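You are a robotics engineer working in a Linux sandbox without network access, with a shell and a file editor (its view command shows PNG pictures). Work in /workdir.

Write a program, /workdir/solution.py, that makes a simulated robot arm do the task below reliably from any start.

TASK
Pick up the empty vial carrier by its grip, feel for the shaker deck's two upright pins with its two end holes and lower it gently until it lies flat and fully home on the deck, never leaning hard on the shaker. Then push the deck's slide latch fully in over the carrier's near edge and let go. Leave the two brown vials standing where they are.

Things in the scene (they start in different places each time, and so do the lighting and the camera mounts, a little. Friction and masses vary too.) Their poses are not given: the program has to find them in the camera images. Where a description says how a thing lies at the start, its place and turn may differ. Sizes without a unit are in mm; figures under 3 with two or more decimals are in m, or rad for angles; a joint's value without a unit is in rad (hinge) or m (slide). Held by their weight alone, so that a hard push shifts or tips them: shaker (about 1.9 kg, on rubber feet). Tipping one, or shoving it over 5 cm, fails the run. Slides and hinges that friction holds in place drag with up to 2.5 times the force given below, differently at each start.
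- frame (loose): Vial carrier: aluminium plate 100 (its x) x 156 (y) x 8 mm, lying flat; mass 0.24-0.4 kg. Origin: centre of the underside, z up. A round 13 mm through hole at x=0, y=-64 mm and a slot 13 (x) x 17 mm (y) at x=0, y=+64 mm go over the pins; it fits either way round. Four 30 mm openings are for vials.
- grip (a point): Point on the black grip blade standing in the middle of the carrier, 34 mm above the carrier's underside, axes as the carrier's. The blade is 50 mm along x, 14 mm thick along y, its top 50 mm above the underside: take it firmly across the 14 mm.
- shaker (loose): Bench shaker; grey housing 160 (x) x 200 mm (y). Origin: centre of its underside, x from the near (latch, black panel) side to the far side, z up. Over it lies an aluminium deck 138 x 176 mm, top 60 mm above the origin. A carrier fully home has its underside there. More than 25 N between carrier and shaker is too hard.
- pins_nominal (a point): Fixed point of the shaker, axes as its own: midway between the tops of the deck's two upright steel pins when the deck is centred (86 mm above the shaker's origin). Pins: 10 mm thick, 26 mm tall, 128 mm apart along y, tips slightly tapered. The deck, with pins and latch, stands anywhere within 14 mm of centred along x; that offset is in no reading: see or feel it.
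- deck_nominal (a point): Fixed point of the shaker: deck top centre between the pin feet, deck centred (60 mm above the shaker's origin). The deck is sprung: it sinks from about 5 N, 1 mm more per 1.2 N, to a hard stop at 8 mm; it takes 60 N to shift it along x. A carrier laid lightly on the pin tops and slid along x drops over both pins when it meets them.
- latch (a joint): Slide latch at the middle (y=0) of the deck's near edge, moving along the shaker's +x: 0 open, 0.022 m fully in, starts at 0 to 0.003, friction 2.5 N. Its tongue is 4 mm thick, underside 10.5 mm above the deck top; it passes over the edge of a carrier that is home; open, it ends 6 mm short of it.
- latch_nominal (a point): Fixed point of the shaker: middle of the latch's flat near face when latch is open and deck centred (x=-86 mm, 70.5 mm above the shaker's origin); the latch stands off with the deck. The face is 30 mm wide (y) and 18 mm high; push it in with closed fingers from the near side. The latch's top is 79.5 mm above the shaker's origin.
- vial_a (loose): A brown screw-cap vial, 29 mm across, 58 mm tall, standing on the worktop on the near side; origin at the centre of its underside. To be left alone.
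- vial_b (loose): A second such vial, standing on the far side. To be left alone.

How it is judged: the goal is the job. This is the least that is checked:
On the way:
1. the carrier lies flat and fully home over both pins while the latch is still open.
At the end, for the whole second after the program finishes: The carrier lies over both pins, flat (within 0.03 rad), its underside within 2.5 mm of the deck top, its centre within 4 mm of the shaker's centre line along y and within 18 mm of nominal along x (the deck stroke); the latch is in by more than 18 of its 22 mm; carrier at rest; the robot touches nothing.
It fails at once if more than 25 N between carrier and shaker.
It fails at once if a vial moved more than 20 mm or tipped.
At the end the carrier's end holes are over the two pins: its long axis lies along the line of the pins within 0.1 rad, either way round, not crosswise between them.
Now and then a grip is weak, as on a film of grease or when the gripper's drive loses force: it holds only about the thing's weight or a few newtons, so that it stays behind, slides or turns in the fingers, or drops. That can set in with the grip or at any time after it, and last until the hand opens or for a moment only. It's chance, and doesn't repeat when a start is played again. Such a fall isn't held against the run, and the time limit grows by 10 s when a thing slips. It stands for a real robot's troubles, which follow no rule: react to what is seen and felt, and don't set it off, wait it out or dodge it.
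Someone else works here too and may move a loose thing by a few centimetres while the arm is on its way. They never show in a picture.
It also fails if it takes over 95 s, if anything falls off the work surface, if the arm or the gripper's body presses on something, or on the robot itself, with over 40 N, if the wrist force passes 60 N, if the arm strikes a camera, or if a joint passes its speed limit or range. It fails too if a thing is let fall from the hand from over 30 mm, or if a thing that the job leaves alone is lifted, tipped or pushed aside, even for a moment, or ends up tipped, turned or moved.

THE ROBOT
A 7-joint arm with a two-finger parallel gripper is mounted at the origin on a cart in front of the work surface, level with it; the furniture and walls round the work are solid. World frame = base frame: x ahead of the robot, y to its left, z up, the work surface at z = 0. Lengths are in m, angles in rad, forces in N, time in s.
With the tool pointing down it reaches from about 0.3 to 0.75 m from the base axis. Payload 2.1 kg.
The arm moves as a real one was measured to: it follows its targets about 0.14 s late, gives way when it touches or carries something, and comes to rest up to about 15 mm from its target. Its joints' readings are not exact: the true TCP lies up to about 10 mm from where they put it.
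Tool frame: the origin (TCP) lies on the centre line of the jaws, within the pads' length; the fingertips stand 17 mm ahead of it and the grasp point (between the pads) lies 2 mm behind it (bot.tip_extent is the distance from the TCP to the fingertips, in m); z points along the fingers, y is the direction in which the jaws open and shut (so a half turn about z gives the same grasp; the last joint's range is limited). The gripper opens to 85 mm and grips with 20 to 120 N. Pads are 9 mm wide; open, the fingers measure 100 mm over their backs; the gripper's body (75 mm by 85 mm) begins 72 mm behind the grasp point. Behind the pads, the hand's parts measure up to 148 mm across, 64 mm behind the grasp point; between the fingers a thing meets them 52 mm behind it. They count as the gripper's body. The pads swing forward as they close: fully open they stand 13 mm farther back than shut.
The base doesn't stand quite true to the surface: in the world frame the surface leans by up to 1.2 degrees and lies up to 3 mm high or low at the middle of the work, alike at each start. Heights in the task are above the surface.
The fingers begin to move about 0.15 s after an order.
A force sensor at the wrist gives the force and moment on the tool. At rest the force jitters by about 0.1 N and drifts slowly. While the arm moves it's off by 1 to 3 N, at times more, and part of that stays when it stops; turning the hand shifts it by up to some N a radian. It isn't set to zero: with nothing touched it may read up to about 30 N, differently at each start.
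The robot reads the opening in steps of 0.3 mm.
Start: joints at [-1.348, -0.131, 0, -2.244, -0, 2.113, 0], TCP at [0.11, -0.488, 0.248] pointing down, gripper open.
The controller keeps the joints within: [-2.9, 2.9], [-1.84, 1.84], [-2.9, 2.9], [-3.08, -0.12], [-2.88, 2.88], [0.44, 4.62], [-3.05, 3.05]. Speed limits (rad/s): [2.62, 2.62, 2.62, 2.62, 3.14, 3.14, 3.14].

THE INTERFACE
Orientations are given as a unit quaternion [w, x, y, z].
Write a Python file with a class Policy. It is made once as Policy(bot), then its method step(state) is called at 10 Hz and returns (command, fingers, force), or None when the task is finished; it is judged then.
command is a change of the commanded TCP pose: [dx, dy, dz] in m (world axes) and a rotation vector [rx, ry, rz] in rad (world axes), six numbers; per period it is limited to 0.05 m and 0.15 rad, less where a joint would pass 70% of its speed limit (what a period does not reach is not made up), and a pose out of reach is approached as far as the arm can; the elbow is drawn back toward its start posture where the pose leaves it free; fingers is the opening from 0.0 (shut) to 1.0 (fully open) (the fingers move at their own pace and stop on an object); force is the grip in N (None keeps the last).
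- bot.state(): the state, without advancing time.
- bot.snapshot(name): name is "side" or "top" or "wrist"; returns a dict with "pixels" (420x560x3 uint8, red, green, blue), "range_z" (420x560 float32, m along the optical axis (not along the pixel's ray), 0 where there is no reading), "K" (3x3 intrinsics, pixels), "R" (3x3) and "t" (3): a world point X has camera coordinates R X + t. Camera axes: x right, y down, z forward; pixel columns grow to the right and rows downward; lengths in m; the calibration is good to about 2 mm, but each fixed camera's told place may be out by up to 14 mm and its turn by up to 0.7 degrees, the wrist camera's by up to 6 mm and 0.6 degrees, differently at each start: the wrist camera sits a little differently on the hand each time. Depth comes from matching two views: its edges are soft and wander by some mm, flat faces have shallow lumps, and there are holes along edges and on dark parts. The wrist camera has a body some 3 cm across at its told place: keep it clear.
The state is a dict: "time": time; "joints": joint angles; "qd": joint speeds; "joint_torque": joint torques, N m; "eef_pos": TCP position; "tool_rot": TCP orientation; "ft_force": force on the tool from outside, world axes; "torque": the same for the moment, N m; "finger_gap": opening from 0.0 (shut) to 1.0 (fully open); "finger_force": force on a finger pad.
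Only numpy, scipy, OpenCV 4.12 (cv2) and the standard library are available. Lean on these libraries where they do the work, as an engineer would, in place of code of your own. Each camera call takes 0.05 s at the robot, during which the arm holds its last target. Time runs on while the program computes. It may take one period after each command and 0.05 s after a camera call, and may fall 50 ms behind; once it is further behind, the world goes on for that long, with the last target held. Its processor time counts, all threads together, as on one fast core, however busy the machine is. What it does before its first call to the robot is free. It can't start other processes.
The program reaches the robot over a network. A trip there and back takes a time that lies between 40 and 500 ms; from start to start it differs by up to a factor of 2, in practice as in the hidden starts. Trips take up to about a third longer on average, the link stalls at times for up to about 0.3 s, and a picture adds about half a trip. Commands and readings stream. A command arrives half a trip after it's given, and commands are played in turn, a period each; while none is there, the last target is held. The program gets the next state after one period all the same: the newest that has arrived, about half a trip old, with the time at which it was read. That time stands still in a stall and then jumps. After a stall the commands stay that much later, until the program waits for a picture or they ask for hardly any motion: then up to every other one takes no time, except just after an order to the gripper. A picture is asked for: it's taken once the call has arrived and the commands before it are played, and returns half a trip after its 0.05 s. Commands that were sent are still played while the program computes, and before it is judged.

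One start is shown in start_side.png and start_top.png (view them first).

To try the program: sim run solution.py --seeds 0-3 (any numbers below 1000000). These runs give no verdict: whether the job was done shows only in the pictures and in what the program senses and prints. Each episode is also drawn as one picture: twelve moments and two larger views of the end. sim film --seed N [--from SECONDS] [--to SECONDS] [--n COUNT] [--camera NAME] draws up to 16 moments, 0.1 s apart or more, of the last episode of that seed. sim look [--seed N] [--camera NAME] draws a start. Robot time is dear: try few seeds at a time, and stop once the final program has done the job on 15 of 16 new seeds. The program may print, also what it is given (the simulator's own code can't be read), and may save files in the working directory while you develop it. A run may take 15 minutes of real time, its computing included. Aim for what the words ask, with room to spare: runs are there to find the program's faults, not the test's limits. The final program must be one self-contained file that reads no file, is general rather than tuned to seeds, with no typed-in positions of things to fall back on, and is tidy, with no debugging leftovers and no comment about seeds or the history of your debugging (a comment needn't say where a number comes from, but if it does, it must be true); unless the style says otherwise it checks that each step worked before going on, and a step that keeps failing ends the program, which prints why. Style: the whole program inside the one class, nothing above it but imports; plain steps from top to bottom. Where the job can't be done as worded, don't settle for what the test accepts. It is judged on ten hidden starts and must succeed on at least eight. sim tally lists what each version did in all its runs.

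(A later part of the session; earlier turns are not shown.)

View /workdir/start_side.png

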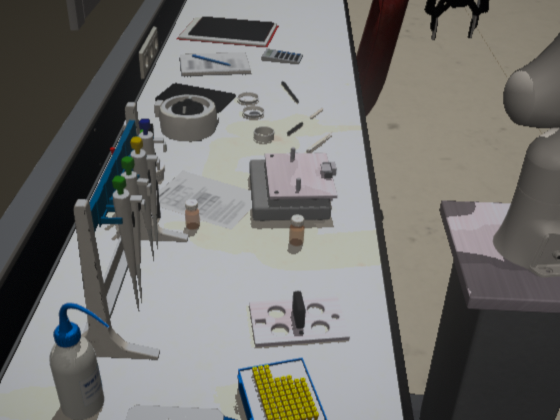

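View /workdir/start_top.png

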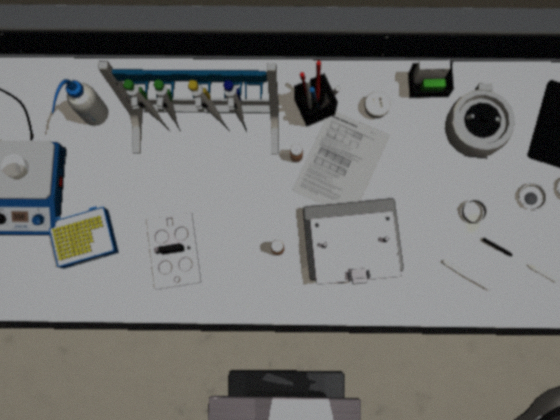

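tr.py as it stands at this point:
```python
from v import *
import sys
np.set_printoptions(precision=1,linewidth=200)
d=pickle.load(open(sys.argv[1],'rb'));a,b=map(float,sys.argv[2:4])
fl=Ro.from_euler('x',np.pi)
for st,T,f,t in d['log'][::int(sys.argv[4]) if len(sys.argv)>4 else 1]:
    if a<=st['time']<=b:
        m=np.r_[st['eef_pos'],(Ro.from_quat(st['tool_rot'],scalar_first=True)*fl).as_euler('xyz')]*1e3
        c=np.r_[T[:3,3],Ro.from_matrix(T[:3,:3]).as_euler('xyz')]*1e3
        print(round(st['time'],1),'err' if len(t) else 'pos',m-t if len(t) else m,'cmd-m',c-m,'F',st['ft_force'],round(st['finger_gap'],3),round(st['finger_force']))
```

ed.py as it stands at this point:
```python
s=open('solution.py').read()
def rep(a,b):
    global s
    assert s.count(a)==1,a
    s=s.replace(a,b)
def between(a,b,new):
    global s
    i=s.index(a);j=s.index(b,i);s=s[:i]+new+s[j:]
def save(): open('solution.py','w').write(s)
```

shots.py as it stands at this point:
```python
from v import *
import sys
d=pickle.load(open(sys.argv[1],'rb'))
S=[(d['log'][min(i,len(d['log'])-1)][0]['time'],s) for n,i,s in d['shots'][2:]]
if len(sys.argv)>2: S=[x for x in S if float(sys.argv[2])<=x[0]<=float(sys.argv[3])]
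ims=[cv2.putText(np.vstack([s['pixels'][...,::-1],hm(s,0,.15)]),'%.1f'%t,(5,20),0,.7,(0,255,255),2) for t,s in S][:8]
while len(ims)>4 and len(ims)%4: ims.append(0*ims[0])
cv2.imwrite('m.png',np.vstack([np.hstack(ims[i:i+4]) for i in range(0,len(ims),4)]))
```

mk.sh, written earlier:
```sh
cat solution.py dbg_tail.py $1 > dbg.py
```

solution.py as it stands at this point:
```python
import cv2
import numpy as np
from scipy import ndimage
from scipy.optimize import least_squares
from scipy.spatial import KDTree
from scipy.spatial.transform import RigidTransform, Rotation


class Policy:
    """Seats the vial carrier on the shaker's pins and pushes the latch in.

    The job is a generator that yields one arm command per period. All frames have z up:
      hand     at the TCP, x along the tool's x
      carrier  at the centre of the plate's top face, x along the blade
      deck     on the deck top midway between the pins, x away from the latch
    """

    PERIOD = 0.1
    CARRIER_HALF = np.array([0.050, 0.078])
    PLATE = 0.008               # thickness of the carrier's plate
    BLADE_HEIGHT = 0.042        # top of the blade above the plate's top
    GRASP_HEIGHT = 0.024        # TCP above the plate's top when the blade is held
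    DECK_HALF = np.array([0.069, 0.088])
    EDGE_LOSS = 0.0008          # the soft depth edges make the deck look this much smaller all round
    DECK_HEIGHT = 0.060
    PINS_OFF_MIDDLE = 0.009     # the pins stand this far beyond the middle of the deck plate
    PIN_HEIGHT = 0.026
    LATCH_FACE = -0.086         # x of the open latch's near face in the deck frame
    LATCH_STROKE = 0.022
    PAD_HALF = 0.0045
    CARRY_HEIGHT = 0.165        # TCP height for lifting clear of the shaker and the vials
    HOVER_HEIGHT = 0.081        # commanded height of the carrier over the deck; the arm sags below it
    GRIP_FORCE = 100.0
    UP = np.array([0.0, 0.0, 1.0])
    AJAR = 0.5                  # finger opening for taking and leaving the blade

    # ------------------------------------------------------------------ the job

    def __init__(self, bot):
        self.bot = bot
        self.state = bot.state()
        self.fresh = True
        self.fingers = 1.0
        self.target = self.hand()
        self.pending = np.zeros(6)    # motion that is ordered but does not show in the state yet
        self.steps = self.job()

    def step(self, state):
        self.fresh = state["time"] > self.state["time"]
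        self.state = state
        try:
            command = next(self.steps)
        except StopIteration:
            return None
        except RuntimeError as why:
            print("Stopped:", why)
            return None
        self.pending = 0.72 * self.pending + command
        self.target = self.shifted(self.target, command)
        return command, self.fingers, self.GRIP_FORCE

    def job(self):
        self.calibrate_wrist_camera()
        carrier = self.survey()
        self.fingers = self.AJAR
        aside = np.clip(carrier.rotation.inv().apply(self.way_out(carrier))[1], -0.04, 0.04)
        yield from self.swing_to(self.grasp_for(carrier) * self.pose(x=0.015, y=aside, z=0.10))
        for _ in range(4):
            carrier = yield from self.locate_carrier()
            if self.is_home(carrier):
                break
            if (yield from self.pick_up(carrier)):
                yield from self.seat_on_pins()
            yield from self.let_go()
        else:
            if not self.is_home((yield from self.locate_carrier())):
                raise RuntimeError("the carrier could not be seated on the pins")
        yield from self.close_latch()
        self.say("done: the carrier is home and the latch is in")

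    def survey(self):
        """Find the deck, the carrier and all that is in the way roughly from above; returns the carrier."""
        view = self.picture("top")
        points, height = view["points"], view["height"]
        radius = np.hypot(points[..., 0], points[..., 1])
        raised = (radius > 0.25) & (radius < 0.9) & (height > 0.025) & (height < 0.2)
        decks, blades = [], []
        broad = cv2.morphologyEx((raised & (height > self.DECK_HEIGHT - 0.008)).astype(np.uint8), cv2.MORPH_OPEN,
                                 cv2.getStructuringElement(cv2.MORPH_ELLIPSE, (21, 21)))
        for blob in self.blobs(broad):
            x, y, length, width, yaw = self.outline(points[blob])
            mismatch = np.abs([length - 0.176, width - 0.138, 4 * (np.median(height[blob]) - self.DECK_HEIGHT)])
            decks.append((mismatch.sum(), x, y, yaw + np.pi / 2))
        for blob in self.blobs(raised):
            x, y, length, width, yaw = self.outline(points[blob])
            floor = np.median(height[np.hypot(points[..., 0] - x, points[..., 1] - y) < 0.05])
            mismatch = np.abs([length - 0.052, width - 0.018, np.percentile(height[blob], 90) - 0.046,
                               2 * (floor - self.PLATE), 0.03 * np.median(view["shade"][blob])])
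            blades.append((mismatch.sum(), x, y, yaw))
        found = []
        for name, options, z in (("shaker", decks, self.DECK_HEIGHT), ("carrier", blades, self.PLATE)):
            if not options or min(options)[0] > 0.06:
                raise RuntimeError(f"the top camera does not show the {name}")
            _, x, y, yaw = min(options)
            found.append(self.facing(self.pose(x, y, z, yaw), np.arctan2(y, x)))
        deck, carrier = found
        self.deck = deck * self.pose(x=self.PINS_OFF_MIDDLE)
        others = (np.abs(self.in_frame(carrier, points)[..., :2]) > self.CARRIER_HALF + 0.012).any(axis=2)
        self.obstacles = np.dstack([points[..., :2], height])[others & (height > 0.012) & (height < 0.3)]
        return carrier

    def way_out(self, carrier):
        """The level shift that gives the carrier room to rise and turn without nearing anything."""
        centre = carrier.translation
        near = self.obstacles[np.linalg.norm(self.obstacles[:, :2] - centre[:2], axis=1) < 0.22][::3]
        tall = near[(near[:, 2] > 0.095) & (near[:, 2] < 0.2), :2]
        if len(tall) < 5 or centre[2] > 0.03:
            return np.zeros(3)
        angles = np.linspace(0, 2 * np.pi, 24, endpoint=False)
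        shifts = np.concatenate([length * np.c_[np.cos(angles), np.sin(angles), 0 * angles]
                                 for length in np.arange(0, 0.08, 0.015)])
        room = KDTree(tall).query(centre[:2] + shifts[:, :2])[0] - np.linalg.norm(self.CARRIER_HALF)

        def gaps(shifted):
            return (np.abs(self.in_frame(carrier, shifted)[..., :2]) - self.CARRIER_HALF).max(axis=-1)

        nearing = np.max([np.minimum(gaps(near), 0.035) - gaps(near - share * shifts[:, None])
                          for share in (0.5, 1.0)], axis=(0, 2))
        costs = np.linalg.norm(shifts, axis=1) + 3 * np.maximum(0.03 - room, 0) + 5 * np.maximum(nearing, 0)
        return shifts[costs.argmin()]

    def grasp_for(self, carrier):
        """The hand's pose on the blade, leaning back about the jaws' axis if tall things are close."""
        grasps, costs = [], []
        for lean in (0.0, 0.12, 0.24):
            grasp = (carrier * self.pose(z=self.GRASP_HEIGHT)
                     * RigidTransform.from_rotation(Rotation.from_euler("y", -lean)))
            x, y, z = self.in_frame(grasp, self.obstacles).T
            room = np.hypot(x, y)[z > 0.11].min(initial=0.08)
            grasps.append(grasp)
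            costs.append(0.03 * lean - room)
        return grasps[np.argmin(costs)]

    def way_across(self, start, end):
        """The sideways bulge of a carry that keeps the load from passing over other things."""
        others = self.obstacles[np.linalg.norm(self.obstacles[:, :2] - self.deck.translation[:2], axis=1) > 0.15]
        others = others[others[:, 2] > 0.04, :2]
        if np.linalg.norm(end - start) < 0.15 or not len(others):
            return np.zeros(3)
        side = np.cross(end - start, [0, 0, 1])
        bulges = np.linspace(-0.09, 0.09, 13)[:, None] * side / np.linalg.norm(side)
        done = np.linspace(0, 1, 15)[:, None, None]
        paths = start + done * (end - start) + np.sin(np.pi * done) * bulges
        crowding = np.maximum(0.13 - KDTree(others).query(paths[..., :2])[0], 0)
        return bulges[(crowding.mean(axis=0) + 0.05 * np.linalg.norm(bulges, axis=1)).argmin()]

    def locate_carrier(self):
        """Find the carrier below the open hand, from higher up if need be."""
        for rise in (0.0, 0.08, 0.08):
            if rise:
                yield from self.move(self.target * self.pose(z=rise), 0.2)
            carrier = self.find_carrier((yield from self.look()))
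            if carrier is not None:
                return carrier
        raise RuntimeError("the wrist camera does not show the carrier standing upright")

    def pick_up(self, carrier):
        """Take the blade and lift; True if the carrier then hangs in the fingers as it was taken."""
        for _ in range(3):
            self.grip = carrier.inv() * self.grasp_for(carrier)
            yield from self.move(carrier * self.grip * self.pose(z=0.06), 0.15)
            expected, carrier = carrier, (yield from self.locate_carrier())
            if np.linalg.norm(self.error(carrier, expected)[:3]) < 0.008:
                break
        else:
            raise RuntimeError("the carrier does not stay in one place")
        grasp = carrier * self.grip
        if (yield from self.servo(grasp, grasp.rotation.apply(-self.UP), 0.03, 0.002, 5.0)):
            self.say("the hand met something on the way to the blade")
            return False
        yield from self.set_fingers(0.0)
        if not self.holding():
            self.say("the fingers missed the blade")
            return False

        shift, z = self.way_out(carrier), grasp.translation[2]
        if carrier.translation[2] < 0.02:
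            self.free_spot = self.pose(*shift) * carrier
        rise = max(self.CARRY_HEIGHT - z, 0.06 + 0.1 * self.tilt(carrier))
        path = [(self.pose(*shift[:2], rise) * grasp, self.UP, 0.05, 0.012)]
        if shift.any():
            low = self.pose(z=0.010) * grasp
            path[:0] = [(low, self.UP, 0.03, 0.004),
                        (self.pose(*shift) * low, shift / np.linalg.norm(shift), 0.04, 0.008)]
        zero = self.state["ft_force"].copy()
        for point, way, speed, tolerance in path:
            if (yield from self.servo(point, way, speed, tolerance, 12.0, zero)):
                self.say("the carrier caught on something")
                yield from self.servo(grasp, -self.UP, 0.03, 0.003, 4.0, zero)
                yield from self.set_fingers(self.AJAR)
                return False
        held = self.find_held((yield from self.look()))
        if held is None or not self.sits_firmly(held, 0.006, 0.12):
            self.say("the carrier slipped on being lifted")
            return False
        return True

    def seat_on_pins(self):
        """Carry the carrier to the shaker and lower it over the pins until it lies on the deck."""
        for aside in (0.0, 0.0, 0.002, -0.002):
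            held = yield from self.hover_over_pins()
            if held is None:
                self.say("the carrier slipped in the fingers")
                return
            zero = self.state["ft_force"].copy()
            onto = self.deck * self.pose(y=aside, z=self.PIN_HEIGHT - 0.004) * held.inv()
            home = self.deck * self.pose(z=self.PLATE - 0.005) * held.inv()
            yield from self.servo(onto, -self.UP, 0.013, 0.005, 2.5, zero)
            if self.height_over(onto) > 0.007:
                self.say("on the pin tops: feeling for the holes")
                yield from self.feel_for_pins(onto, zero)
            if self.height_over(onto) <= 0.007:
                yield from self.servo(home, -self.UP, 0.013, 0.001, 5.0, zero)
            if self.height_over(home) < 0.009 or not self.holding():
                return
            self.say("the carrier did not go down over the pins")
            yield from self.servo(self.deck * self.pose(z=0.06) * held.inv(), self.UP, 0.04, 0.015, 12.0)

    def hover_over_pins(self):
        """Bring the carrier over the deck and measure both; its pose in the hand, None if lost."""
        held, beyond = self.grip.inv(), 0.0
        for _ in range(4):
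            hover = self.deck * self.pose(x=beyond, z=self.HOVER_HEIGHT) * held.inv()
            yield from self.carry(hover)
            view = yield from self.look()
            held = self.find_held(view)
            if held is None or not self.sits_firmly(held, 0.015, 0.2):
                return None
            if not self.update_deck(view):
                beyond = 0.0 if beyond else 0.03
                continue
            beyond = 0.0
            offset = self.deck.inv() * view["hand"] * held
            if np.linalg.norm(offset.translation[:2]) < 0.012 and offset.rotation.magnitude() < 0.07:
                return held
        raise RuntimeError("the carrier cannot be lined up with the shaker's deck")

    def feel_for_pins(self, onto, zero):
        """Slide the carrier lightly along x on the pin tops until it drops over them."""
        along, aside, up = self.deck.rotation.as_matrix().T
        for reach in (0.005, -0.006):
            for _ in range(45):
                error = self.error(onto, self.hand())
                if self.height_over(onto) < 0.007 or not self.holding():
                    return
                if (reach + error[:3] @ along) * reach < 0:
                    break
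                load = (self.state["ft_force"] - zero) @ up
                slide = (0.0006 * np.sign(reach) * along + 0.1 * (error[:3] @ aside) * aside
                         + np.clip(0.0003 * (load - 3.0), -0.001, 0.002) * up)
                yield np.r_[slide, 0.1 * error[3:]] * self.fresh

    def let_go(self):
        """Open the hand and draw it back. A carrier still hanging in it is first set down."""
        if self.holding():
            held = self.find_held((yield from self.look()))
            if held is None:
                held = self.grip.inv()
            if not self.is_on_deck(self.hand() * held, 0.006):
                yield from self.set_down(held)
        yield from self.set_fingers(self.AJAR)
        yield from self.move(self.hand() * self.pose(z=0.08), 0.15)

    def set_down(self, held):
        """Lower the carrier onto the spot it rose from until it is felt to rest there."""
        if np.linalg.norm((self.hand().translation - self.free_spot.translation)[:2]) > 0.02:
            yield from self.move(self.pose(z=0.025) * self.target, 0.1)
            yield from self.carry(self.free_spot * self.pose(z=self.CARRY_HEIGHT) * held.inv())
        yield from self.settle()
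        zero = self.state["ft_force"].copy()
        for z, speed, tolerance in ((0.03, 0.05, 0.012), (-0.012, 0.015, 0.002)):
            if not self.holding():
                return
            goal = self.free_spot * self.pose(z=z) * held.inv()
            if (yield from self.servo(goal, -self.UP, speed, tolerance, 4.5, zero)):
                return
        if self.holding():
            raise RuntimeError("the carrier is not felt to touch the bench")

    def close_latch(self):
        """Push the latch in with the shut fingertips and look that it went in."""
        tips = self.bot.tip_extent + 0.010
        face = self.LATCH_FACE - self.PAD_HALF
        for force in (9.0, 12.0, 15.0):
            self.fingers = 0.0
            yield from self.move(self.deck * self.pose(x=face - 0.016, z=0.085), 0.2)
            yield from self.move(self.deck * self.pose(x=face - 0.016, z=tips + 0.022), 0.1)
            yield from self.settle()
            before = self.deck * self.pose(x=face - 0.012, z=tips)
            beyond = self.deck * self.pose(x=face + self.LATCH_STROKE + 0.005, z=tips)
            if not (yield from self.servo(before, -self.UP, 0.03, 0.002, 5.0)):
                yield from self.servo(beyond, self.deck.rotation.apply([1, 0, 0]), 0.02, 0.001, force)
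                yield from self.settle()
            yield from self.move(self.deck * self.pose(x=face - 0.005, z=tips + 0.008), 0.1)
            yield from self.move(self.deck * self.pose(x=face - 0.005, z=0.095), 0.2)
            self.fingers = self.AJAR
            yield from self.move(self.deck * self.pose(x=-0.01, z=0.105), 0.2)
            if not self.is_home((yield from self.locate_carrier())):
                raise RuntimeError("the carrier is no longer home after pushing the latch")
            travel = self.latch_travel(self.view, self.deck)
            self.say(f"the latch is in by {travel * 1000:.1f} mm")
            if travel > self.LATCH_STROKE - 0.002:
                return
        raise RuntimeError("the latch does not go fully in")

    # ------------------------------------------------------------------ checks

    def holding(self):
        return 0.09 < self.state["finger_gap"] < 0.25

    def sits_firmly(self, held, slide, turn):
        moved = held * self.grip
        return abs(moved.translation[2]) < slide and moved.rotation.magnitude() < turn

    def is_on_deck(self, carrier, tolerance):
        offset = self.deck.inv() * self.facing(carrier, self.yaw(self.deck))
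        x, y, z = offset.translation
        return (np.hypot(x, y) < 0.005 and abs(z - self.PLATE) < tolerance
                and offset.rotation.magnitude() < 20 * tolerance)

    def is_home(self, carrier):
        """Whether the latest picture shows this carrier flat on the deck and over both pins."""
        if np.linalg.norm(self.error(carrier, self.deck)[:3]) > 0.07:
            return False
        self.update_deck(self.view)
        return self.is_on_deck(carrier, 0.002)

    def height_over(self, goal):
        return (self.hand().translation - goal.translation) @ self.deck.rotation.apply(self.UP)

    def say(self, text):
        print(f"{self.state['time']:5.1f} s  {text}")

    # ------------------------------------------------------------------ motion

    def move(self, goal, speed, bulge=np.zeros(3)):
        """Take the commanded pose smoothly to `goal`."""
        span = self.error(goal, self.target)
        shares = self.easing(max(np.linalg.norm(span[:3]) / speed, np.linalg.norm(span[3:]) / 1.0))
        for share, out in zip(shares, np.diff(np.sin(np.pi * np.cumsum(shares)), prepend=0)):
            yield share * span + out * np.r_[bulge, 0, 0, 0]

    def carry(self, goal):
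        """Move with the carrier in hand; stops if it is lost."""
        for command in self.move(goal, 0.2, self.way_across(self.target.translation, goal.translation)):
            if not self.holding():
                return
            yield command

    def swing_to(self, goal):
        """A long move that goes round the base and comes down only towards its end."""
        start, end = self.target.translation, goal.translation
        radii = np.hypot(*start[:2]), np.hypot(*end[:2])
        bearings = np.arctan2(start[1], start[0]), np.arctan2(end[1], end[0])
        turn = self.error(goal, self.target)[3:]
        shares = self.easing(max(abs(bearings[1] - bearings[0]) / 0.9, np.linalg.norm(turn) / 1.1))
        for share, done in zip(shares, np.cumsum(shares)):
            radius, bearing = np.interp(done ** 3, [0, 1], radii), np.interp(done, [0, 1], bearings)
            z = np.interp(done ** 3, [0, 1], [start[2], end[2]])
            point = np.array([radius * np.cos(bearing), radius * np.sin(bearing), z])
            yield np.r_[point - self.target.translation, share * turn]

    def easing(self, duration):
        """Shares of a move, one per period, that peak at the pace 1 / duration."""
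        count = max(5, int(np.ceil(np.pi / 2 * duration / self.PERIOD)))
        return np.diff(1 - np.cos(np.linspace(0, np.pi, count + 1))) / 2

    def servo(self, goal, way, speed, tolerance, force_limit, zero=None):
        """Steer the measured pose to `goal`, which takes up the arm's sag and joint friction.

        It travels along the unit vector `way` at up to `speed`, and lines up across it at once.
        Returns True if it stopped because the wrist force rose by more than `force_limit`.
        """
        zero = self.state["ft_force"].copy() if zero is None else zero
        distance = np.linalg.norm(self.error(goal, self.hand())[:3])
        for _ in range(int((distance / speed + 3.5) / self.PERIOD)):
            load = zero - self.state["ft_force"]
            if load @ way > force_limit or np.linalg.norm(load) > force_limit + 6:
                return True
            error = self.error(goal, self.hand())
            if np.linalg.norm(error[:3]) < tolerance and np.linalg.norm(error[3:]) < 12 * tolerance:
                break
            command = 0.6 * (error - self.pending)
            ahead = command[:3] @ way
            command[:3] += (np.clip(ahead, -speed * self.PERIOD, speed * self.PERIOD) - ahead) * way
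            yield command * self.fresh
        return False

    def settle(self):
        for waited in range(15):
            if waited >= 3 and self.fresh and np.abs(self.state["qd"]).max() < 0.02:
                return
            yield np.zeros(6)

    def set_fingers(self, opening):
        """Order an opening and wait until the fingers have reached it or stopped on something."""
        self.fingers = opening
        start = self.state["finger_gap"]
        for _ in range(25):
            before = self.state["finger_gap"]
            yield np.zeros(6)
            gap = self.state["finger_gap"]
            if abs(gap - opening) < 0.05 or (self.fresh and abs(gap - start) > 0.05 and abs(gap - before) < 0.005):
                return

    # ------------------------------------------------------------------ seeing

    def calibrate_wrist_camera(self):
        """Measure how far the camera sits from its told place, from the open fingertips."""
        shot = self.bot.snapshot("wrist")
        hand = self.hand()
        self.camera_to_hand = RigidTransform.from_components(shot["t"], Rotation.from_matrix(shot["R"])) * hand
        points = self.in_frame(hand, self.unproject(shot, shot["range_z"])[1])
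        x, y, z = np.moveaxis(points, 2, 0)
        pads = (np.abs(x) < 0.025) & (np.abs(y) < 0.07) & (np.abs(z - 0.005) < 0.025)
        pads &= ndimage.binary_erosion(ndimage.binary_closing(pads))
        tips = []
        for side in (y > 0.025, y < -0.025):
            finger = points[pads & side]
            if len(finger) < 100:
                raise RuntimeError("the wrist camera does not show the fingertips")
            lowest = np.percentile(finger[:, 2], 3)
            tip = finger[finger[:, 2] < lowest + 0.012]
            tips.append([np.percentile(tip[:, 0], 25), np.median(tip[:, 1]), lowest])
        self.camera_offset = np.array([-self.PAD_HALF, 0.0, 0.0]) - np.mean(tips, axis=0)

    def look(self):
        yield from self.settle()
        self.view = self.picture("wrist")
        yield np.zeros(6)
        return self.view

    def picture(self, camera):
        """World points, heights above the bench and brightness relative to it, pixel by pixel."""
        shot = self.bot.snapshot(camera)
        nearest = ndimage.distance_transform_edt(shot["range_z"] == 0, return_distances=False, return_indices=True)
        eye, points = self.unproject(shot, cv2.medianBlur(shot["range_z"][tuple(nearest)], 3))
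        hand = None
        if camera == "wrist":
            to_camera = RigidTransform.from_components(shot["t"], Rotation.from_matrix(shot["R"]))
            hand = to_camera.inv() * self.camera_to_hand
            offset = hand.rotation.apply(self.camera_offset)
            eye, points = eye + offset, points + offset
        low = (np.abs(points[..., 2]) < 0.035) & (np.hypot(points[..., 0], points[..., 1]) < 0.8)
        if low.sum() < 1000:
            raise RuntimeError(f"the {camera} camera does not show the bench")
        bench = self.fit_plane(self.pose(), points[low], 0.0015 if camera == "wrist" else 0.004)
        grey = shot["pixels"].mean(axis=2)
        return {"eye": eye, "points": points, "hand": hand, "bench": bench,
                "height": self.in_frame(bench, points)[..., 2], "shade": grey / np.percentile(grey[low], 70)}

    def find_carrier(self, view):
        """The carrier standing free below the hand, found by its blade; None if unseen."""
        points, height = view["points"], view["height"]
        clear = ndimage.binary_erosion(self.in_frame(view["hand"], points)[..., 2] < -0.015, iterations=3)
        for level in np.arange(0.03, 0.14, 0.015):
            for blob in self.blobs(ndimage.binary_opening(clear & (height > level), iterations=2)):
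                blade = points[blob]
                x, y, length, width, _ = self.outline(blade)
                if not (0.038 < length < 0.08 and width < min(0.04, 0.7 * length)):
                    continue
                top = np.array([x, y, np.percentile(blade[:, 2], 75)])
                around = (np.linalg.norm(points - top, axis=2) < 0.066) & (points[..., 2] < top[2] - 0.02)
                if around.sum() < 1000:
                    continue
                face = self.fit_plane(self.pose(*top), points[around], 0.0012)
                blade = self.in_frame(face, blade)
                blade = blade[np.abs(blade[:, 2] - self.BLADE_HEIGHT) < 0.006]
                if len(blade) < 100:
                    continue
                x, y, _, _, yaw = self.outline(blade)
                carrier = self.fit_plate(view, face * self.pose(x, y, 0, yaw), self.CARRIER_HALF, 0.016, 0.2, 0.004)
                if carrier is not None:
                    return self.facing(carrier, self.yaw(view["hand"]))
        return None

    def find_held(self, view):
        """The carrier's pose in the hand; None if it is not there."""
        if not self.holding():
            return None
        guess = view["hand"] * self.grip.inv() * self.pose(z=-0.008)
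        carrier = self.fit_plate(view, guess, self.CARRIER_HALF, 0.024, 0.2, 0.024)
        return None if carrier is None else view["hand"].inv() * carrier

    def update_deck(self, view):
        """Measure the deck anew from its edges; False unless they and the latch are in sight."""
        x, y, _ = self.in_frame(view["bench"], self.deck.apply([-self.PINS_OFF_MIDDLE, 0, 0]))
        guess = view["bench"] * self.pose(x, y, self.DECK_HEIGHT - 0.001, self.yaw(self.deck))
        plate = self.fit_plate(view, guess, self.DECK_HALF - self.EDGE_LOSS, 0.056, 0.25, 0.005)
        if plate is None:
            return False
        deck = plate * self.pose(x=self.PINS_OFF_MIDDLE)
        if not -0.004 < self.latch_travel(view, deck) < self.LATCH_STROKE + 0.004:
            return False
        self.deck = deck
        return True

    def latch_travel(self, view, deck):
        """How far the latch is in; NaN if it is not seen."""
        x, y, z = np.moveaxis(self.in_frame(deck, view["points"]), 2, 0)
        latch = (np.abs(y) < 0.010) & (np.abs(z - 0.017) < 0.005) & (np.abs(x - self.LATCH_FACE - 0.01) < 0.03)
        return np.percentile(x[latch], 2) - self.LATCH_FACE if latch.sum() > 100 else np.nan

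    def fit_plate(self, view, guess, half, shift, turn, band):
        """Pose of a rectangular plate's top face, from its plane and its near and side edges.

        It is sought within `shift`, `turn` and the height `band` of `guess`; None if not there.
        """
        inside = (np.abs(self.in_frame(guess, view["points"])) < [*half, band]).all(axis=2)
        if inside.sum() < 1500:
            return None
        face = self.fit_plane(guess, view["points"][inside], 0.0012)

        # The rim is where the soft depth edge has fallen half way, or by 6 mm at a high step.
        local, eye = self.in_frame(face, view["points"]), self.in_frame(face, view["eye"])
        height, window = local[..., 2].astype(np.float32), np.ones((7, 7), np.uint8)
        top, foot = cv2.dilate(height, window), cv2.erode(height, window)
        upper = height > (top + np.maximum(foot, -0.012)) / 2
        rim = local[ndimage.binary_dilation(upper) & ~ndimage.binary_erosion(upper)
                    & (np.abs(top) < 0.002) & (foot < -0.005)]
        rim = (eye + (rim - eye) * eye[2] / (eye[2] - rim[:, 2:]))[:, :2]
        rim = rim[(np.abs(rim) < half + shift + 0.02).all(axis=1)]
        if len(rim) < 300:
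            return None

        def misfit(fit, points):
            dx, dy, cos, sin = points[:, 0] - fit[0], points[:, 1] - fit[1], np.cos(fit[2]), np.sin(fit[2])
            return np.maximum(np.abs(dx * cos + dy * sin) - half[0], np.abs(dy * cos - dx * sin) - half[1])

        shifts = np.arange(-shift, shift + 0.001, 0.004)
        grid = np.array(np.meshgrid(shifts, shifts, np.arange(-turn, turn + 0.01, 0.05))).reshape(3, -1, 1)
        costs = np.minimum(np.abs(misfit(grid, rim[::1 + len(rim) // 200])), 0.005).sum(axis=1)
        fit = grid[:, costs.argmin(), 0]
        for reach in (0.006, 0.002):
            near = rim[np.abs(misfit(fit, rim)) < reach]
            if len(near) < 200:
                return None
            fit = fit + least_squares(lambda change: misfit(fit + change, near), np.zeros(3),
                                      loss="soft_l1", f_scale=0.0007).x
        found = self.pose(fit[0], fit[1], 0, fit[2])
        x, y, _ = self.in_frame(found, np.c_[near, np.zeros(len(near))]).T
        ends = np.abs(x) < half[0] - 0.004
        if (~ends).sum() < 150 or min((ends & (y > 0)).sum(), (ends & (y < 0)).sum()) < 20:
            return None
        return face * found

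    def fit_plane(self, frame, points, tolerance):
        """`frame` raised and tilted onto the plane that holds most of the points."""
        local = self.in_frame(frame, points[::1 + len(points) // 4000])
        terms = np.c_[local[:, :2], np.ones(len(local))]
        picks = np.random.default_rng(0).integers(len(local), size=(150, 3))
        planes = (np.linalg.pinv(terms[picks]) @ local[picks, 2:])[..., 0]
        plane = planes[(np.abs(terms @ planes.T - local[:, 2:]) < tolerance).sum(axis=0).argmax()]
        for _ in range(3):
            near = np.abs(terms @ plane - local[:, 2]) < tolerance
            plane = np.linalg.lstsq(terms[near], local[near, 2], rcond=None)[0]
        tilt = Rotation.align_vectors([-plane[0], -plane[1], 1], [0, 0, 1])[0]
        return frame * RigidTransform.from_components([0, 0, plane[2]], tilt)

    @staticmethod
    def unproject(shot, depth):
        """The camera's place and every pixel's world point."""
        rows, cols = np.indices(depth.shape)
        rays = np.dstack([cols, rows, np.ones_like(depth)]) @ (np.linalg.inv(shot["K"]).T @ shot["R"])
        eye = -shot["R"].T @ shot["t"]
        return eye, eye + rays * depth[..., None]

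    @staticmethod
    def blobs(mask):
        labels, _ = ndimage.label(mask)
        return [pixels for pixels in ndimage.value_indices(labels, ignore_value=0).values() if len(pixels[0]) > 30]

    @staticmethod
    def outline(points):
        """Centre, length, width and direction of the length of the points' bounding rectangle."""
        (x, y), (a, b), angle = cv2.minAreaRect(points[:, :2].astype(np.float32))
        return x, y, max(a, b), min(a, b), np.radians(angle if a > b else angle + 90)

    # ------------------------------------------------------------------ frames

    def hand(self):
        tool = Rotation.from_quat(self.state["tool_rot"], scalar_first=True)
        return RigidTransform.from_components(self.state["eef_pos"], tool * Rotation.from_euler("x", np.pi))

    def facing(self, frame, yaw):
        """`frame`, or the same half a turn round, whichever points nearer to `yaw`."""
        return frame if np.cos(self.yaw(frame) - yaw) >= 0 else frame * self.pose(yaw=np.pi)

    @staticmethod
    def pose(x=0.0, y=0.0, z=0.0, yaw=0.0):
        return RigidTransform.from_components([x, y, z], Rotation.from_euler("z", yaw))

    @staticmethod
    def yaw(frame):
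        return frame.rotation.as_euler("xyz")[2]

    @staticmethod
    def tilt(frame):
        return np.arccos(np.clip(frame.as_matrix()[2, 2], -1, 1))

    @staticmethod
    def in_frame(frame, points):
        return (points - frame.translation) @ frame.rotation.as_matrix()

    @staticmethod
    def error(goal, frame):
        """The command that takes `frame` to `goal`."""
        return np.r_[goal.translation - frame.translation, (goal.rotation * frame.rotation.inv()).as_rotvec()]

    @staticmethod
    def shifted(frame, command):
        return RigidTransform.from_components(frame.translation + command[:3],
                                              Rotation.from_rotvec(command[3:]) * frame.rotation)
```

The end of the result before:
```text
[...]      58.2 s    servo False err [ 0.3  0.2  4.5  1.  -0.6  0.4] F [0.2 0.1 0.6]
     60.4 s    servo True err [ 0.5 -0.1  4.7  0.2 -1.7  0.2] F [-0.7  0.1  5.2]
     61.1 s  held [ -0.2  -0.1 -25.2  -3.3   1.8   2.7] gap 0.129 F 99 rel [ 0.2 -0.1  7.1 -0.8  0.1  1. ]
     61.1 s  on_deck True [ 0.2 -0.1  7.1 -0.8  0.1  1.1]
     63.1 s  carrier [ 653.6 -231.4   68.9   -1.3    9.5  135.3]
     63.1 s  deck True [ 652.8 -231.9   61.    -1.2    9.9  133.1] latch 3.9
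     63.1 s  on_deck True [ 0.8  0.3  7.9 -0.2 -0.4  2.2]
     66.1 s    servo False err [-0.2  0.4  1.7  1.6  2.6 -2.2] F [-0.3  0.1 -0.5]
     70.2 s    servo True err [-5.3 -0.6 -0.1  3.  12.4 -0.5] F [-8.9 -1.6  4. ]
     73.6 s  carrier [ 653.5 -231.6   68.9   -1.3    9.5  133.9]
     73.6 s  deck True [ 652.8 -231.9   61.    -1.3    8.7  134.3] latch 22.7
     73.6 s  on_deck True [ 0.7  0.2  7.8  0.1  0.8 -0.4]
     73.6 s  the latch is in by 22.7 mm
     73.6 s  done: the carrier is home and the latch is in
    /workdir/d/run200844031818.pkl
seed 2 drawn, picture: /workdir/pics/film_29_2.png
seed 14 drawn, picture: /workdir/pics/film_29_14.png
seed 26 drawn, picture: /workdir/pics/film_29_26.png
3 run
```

```bash
cd /workdir; python3 tr.py d/run200844031818.pkl 10.8 15.2 2 | sed 's/cmd-m[^F]*//'; echo; python3 tr.py d/run200844031818.pkl 22.1 26.5 2| sed 's/cmd-m[^F]*//'; sim film --seed 14 --from 11 --to 15.5 --n 12 --camera wrist
```

View /workdir/pics/film_29_14.png

```text
10.9 pos [ 576.9  158.4   33.3    9.1    1.4 1180.6] F [ 5.7  4.9 -2.3] 0.502 0
11.1 pos [ 577.   158.4   33.2    8.8    1.3 1180.5] F [ 5.7  5.  -2.1] 0.502 0
11.3 pos [ 577.   158.3   33.2    8.8    1.3 1180.5] F [ 5.9  4.7 -2.4] 0.254 0
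11.4 err [  -0.1   -0.1 -131.4   -0.1   -0.9   -0.2] F [ 6.1  5.  -1.2] 0.129 99
11.7 err [  -0.3   -0.1 -131.7    0.4   -0.8   -0.2] F [ 6.2  4.6 -2.9] 0.158 16
11.9 err [  -0.2   -0.1 -131.7    0.3   -0.7   -0.3] F [ 5.7  4.5 -3.1] 0.158 15
12.1 err [   0.3    0.3 -130.    -1.2   -1.7   -0.1] F [ 5.3  4.5 -3.8] 0.158 14
12.3 err [   1.1    0.9 -121.1   -2.    -2.    -0.1] F [ 5.8  5.  -3.2] 0.158 11
12.5 err [   1.6    0.9 -109.6   -3.5   -1.9   -0.1] F [ 5.3  4.7 -3.6] 0.154 14
12.7 err [  1.5   0.3 -98.8  -3.8  -0.9  -0.2] F [ 6.1  4.8 -3.1] 0.147 14
12.9 err [  1.7  -0.2 -87.9  -4.4  -0.7  -0.2] F [ 6.4  5.3 -2.7] 0.0 0
13.1 err [  1.9  -0.7 -76.5  -4.7  -0.9  -0.6] F [ 5.8  4.9 -2.8] 0.0 0
13.3 err [  1.3  -0.6 -66.6  -3.3  -0.4  -0.6] F [ 5.5  4.4 -2.1] 0.0 0
13.5 err [  0.5  -0.1 -57.3  -1.3   0.5  -0.4] F [ 5.7  4.4 -2.6] 0.0 0
13.7 err [  0.1   0.2 -47.3  -0.3   1.1  -0.2] F [ 6.1  4.3 -2.5] 0.0 0
13.9 err [  0.3   0.  -36.8  -0.6   1.1  -0.3] F [ 5.7  4.1 -2.3] 0.0 0
14.1 err [  0.5  -0.3 -27.2  -1.    0.8  -0.4] F [ 6.2  4.9 -2.5] 0.0 0
14.3 err [  0.5  -0.4 -16.8  -0.8   0.8  -0.5] F [ 6.2  5.  -2.7] 0.0 0
14.5 pos [ 577.7  158.2  158.     7.6    2.  1180. ] F [ 5.8  4.9 -2. ] 0.0 0
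14.7 pos [ 577.6  158.5  163.9    6.7    1.  1180.3] F [ 5.7  4.4 -2. ] 0.0 0
15.1 pos [ 577.4  158.5  164.4    7.     1.2 1180.4] F [ 5.9  4.5 -2.4] 0.0 0

22.1 pos [ 582.1  157.3   34.5    8.7    1.2 1181.2] F [ 5.8  4.5 -2.6] 0.502 0
22.3 pos [ 582.1  157.3   34.4    8.6    1.2 1181.2] F [ 5.8  4.4 -2.3] 0.502 0
22.5 pos [ 582.2  157.3   34.4    8.6    1.1 1181.2] F [ 5.7  4.4 -2.3] 0.373 0
22.7 pos [ 582.5  157.4   34.8    7.8    0.5 1181.3] F [ 6.2  4.3 -1.8] 0.129 99
22.9 err [   0.3    0.1 -130.2   -0.3   -0.5    0.1] F [ 6.3  4.4 -1.5] 0.129 99
23.1 err [   0.3    0.1 -130.2   -0.3   -0.5    0.1] F [ 6.2  4.6 -1.3] 0.129 99
23.3 err [   0.5    0.2 -129.9   -0.8   -0.8    0.2] F [ 5.8  4.5 -5.1] 0.129 98
23.5 err [   1.1    0.3 -125.8   -2.3   -1.8    0.2] F [ 5.4  4.6 -5.3] 0.129 98
23.7 err [   1.1    0.2 -114.9   -2.1   -1.2    0.2] F [ 6.   3.9 -5.7] 0.129 98
23.9 err [   0.8    0.  -103.4   -1.5   -0.3    0.4] F [ 5.9  5.1 -4.8] 0.129 98
24.1 err [  0.2  -0.2 -93.5  -0.8   0.6   0.4] F [ 5.8  4.6 -5.7] 0.129 98
24.3 err [ -0.4  -0.4 -84.3  -0.5   1.2   0.5] F [ 5.5  4.5 -5. ] 0.129 98
24.5 err [ -1.   -0.7 -74.6  -0.7   1.5   0.6] F [ 5.6  4.9 -4.8] 0.154 30
24.7 err [  0.4  -0.4 -61.4  -4.3  -0.8   0.6] F [ 5.6  4.5 -2.7] 0.004 0
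24.9 err [  1.5  -0.2 -48.   -6.7  -2.2   0.6] F [ 5.7  4.8 -2. ] 0.0 0
25.1 err [  1.   -0.4 -38.6  -4.6  -0.2   0.6] F [ 6.2  4.6 -2.5] 0.0 0
25.3 err [  0.2  -0.6 -28.9  -1.5   2.4   0.8] F [ 6.4  4.5 -2.5] 0.0 0
25.5 err [  0.2  -0.7 -18.8  -1.3   2.9   0.8] F [ 5.7  4.6 -3.1] 0.0 0
25.7 pos [ 582.6  156.7  155.8    5.8    3.1 1181.8] F [ 5.7  4.9 -2.1] 0.0 0
25.9 pos [ 582.6  156.9  162.5    4.7    1.  1180.9] F [ 6.   4.8 -2.5] 0.0 0
26.4 pos [ 582.3  157.   162.9    5.4    1.  1180.7] F [ 6.   4.6 -2.4] 0.0 0
picture: /workdir/pics/part_2_14.png
```

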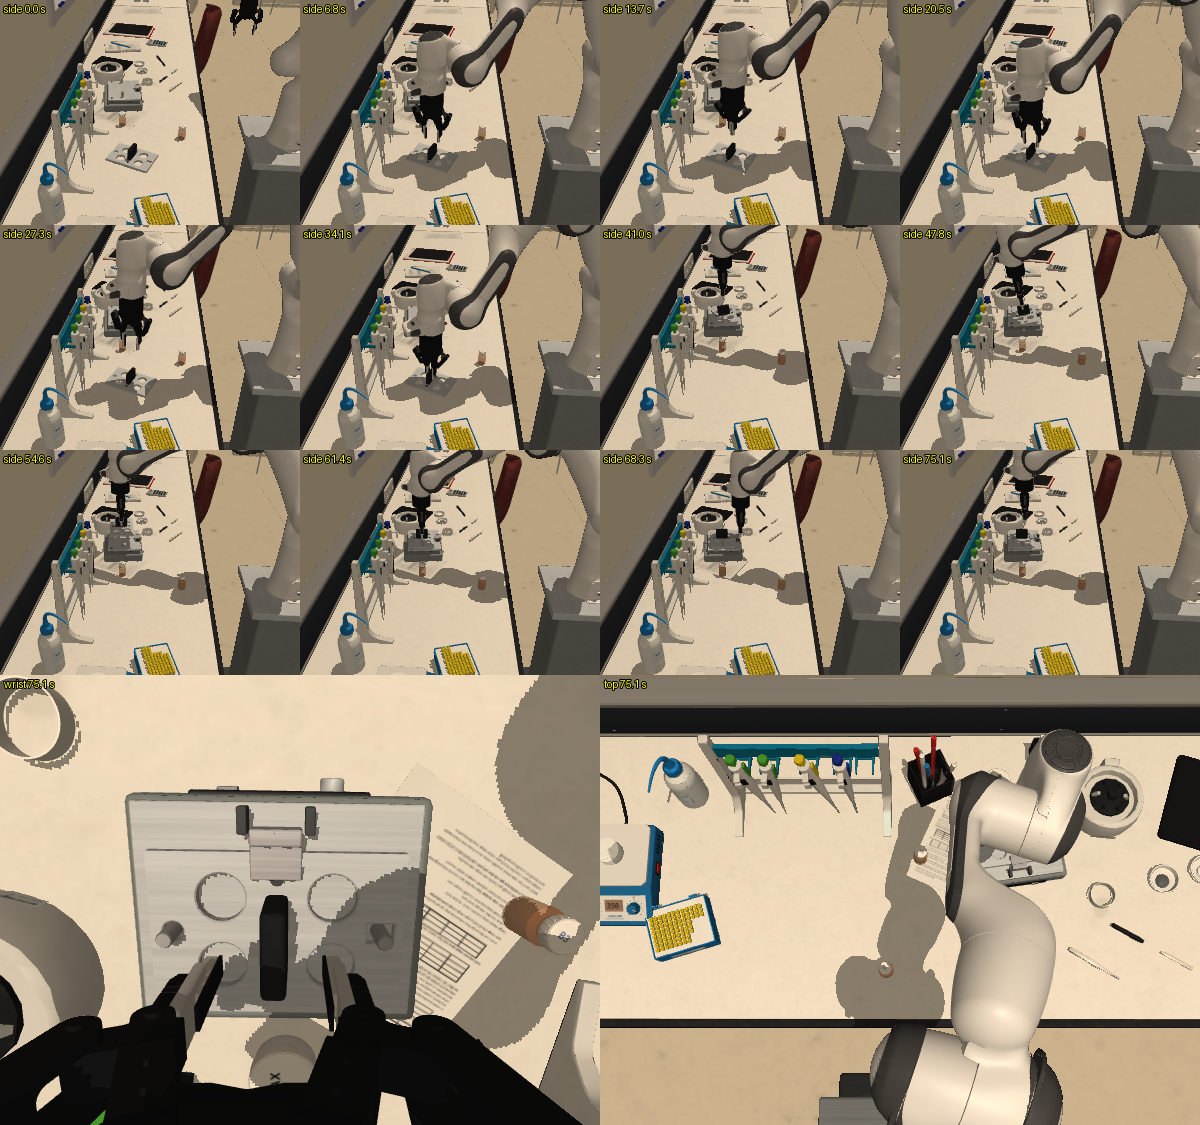

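```bash
cd /workdir; python3 - <<'E'
from ed import *
rep('''        for _ in range(4):
            carrier = yield from self.locate_carrier()''','''        for _ in range(6):
            carrier = yield from self.locate_carrier()''')
between("            if (yield from self.servo(point, way","        held = self.find_held((yield",'''            caught = yield from self.as_long_as(self.gripping, self.servo(point, way, speed, tolerance, 12.0, zero))
            if caught or not self.gripping():
                self.say("the carrier caught on something" if caught else "the grip gave way")
                back = self.pose(z=z - self.hand().translation[2]) * self.hand()
                yield from self.as_long_as(self.holding, self.servo(back, -self.UP, 0.03, 0.003, 4.0, zero))
                yield from self.set_fingers(self.AJAR)
                return False
''')
rep("yield from self.servo(onto, -self.UP, 0.013, 0.005, 2.5, zero)\n            if self.height_over(onto) > 0.007:","yield from self.as_long_as(self.holding, self.servo(onto, -self.UP, 0.013, 0.005, 2.5, zero))\n            if self.holding() and self.height_over(onto) > 0.007:")
rep("yield from self.feel_for_pins(onto, zero)","yield from self.as_long_as(self.holding, self.feel_for_pins(onto, zero))")
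rep("yield from self.servo(home, -self.UP, 0.013, 0.001, 5.0, zero)","yield from self.as_long_as(self.holding, self.servo(home, -self.UP, 0.013, 0.001, 5.0, zero))")
rep('''            if self.height_over(home) < 0.009 or not self.holding():
                return
''','''            if not self.holding():
                self.say("the carrier slipped out of the fingers")
                return
            if self.height_over(home) < 0.009:
                return
''')
between("                error = self.error(onto, self.hand())","                yield np.r_[slide",'''                error, load = self.error(onto, self.hand()), self.state["ft_force"] - zero
                if self.height_over(onto) < 0.007:
                    return
                if (reach + error[:3] @ along) * reach < 0 or -np.sign(reach) * (load @ along) > 5.0:
                    break
                slide = (0.0006 * np.sign(reach) * along + 0.1 * (error[:3] @ aside) * aside
                         + np.clip(0.0003 * (load @ up - 3.0), -0.001, 0.002) * up)
''')
between("            if not self.holding():\n                return\n            goal = self.free_spot","                return\n        if self.holding():\n            raise",'''            goal = self.free_spot * self.pose(z=z) * held.inv()
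            if (yield from self.as_long_as(self.holding, self.servo(goal, -self.UP, speed, tolerance, 4.5, zero))):
''')
rep('''    def sits_firmly''','''    def gripping(self):
        return self.holding() and self.state["finger_force"] > 0.3 * self.GRIP_FORCE

    def sits_firmly''')
between("        for command in self.move(goal, 0.2","    def swing_to",'''        bulge = self.way_across(self.target.translation, goal.translation)
        yield from self.as_long_as(self.holding, self.move(goal, 0.2, bulge))

    @staticmethod
    def as_long_as(condition, steps):
        """Play `steps` while `condition` holds; their result, or None if they were cut short."""
        try:
            while condition():
                yield next(steps)
        except StopIteration as end:
            return end.value

''')
save()
E
sh mk.sh; sim run dbg.py --seeds 100-107 > o.txt; grep -E "seed.*ran|peaks|PINTOP|  the |Stopped|done|Trace|Error|False \[|None|feeling|pkl|way_out \[[^0]" o.txt
```

```text
seed 100: ran (44.26 s, 0.21 s of it while the program computed)
  peaks (forces smoothed over 0.04 s; joint_speed as a share of its limit): {'wrist_N': 10.89, 'joint_speed': 0.31}
     26.2 s    PINTOP [-0.1  0.1 33.6  0.2  0.1 -0.2]
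     42.8 s  the latch is in by 22.5 mm
     42.8 s  done: the carrier is home and the latch is in
    /workdir/d/run308587021181.pkl
seed 101: ran (39.95 s, 0.12 s of it while the program computed)
  peaks (forces smoothed over 0.04 s; joint_speed as a share of its limit): {'wrist_N': 10.55, 'joint_speed': 0.35}
     22.0 s    PINTOP [ 0.2  0.3 34.5  1.2 -0.2 -0.2]
     38.5 s  the latch is in by 22.0 mm
     38.5 s  done: the carrier is home and the latch is in
    /workdir/d/run299925292446.pkl
seed 102: ran (39.4 s, 0.13 s of it while the program computed)
  peaks (forces smoothed over 0.04 s; joint_speed as a share of its limit): {'wrist_N': 10.36, 'joint_speed': 0.24}; upsets: ['frame was moved 26 mm at 1.9 s']
     22.3 s    PINTOP [-0.1  0.1 34.4  0.2  0.  -0.1]
     38.0 s  the latch is in by 22.3 mm
     38.0 s  done: the carrier is home and the latch is in
    /workdir/d/run299996988737.pkl
seed 103: ran (34.09 s, 0.13 s of it while the program computed)
  peaks (forces smoothed over 0.04 s; joint_speed as a share of its limit): {'wrist_N': 12.98, 'joint_speed': 0.18}; upsets: ['frame was moved 18 mm at 3.5 s']
      0.0 s  way_out [-15.   0.   0.] from [ 617.9  170.1    8.     0.     0.  1418.8] deck [562.6 -68.8  60.    0.    0.  123.6]
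      9.0 s  the hand met something on the way to the blade
     13.5 s  the hand met something on the way to the blade
     18.0 s  the hand met something on the way to the blade
     22.4 s  the hand met something on the way to the blade
     27.1 s  the hand met something on the way to the blade
     31.1 s  the hand met something on the way to the blade
    Stopped: the carrier could not be seated on the pins
    /workdir/d/run297387314961.pkl
seed 104: ran (40.78 s, 0.17 s of it while the program computed)
  peaks (forces smoothed over 0.04 s; joint_speed as a share of its limit): {'wrist_N': 10.01, 'joint_speed': 0.25}
     23.1 s    PINTOP [-0.2  0.  34.5  0.2  0.1 -0. ]
     39.4 s  the latch is in by 23.1 mm
     39.4 s  done: the carrier is home and the latch is in
    /workdir/d/run338513135496.pkl
seed 105: ran (40.43 s, 0.23 s of it while the program computed)
  peaks (forces smoothed over 0.04 s; joint_speed as a share of its limit): {'wrist_N': 9.79, 'joint_speed': 0.34}; upsets: ['frame was moved 29 mm at 2.0 s']
     23.3 s    PINTOP [-0.6 -0.2 34.8  0.1  0.1 -0.1]
     39.0 s  the latch is in by 22.4 mm
     39.0 s  done: the carrier is home and the latch is in
    /workdir/d/run341985212069.pkl
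seed 106: ran (41.44 s, 0.15 s of it while the program computed)
  peaks (forces smoothed over 0.04 s; joint_speed as a share of its limit): {'wrist_N': 10.31, 'joint_speed': 0.25}
     25.0 s    PINTOP [ 0.   0.2 34.6  0.6 -0.  -0.3]
     40.1 s  the latch is in by 22.0 mm
     40.1 s  done: the carrier is home and the latch is in
    /workdir/d/run341769264115.pkl
seed 107: ran (42.15 s, 0.09 s of it while the program computed)
  peaks (forces smoothed over 0.04 s; joint_speed as a share of its limit): {'wrist_N': 10.19, 'joint_speed': 0.39}
     23.6 s    PINTOP [-0.1  0.1 34.9 -0.1  0.2 -0.9]
     40.7 s  the latch is in by 22.9 mm
     40.7 s  done: the carrier is home and the latch is in
    /workdir/d/run349248741905.pkl
```

```bash
cd /workdir; grep -A16 "seed 103: ran" o.txt; python3 tr.py d/run297387314961.pkl 5 10 2; python3 shots.py d/run297387314961.pkl 0 8
```

View /workdir/m.png

```text
seed 103: ran (34.09 s, 0.13 s of it while the program computed)
  peaks (forces smoothed over 0.04 s; joint_speed as a share of its limit): {'wrist_N': 12.98, 'joint_speed': 0.18}; upsets: ['frame was moved 18 mm at 3.5 s']
  printed:
      0.0 s  cam [-2.  -4.   0.1]
      0.0 s  way_out [-15.   0.   0.] from [ 617.9  170.1    8.     0.     0.  1418.8] deck [562.6 -68.8  60.    0.    0.  123.6]
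      6.3 s  carrier [ 615.8  122.2    8.5   15.    -6.3 1342.1]
      7.8 s  carrier [ 616.5  121.5    9.1   14.3   -5.  1339.9]
      9.0 s    servo True err [-2.2  0.5 37.7 -4.1 -1.  -2.5] F [-5.9 -2.8  5.5]
      9.0 s  the hand met something on the way to the blade
     10.6 s  carrier [ 616.1  122.3    9.3   14.3   -6.3 1344.4]
     11.8 s  carrier [ 616.5  121.6    9.1   14.2   -5.4 1341.3]
     13.5 s    servo True err [-4.1  3.9 19.7  5.7  2.8 -2.6] F [-9.3 -4.6  3.8]
     13.5 s  the hand met something on the way to the blade
     15.1 s  carrier [ 616.4  122.1    9.2   13.8   -6.5 1343.1]
     16.2 s  carrier [ 616.4  121.6    9.1   14.    -5.5 1338.8]
     18.0 s    servo True err [-3.7  3.4 17.6  2.8  2.5 -3.9] F [-10.   -5.3   4. ]
     18.0 s  the hand met something on the way to the blade
5.2 pos [ 601.6  182.5  129.     0.7   13.6 1409. ] cmd-m [  3.9   4.8   3.   -0.7 -13.6   9.8] F [-1.1  1.2 10. ] 0.502 0
5.4 pos [ 602.   183.   128.2    1.2   13.7 1409.7] cmd-m [  3.5   4.3   3.8  -1.2 -13.7   9.1] F [-1.3  1.3 10.1] 0.502 0
5.6 pos [ 602.4  183.2  127.6    1.7   13.5 1409.9] cmd-m [  3.1   4.    4.4  -1.7 -13.5   8.9] F [-1.   1.1 10.1] 0.502 0
5.6 pos [ 602.5  183.3  127.5    1.8   13.5 1409.9] cmd-m [  3.    3.9   4.5  -1.8 -13.5   8.9] F [-1.1  1.4 10.1] 0.502 0
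6.3 pos [ 603.6  183.7  126.1    2.6   14.  1410.2] cmd-m [  2.3   1.5   4.7  -2.1 -14.2   6.3] F [-1.2  1.3 10.2] 0.502 0
6.5 pos [ 603.8  183.4  125.9    2.8   13.5 1409.4] cmd-m [  4.6 -12.7  -3.8   0.9 -15.2  -9.8] F [-1.1  1.4 10.1] 0.502 0
6.7 pos [ 605.9  176.5  125.     3.3   13.  1400.6] cmd-m [  6.3 -27.9 -16.2   5.4 -16.8 -26.7] F [-0.9  1.  10.2] 0.502 0
6.9 pos [ 610.8  159.1  118.8    4.1   12.6 1381.1] cmd-m [  4.7 -30.  -21.7   9.1 -18.2 -30. ] F [-0.8  1.4 10.2] 0.502 0
7.1 pos [ 614.8  136.8  103.8    8.8   14.4 1356.6] cmd-m [  2.1 -15.4 -11.3   6.2 -20.7 -14.5] F [-1.4  1.9 10.6] 0.502 0
7.3 pos [ 617.2  122.1   93.    13.5   14.5 1340.3] cmd-m [ -0.3  -0.8  -0.5   1.5 -20.8   1.8] F [-0.5  0.5 10.2] 0.502 0
7.5 pos [ 617.7  119.3   90.9   15.    13.  1335.7] cmd-m [ -0.8   2.    1.6  -0.  -19.3   6.4] F [-1.3  1.7 10.2] 0.502 0
7.8 err [ 0.9 -1.5 57.9  1.6 15.5 -4.8] cmd-m [ -1.7   6.3  -4.4  -3.2 -29.5  15.7] F [-1.1  1.6 10.2] 0.502 0
8.1 err [ 1.5  0.4 57.  -0.8  5.5 -0.2] cmd-m [ -2.9   3.6  -9.5   0.2 -18.4   9.8] F [-1.4  1.  10.3] 0.502 0
8.3 err [ 0.2  1.3 51.9 -0.4  0.8  1.9] cmd-m [ -1.1   1.8 -10.4   0.1 -11.9   5.9] F [-1.2  0.9 10.3] 0.502 0
8.5 err [-0.6  1.  45.6  1.5  1.1  1. ] cmd-m [  0.3   1.6 -10.2  -3.2 -12.6   6.7] F [-1.8  0.8 11. ] 0.502 0
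8.7 err [-0.3 -0.3 42.2 -1.8  0.4  0.3] cmd-m [  0.2   3.4 -12.8   1.9 -11.8   7.5] F [-3.7  0.1 12.1] 0.502 0
8.8 err [-0.3 -1.7 39.3 -3.5 -0.5 -1.6] cmd-m [  0.4   5.9 -15.9   5.8 -10.4  10.8] F [-5.6 -0.9 14.1] 0.502 0
9.0 pos [ 616.2  118.8   70.1   10.3   -6.1 1337.2] cmd-m [  0.7   6.6 -11.3   6.1  -9.6  11.5] F [-5.3 -1.3 13.8] 0.502 0
9.3 pos [ 612.6  118.1   60.9   20.8   -1.4 1337. ] cmd-m [  4.3   5.9  14.9  -5.5 -12.5   9.6] F [-7.  -1.5 12.2] 0.502 0
9.5 pos [ 612.4  117.9   60.1   21.5   -0.1 1336.7] cmd-m [  4.6   4.   43.2  -8.  -10.9   6.5] F [-6.2 -1.   8.7] 0.502 0
9.7 pos [ 613.7  117.2   70.9   20.     1.9 1335.8] cmd-m [  3.2   2.5  59.9  -8.4 -10.    3.9] F [-1.7  0.7  8.1] 0.502 0
9.9 pos [ 620.5  118.3  104.2    8.     0.2 1335.7] cmd-m [-3.6  0.  43.6  2.4 -6.5  1.9] F [-0.9  2.6 10.4] 0.502 0
```

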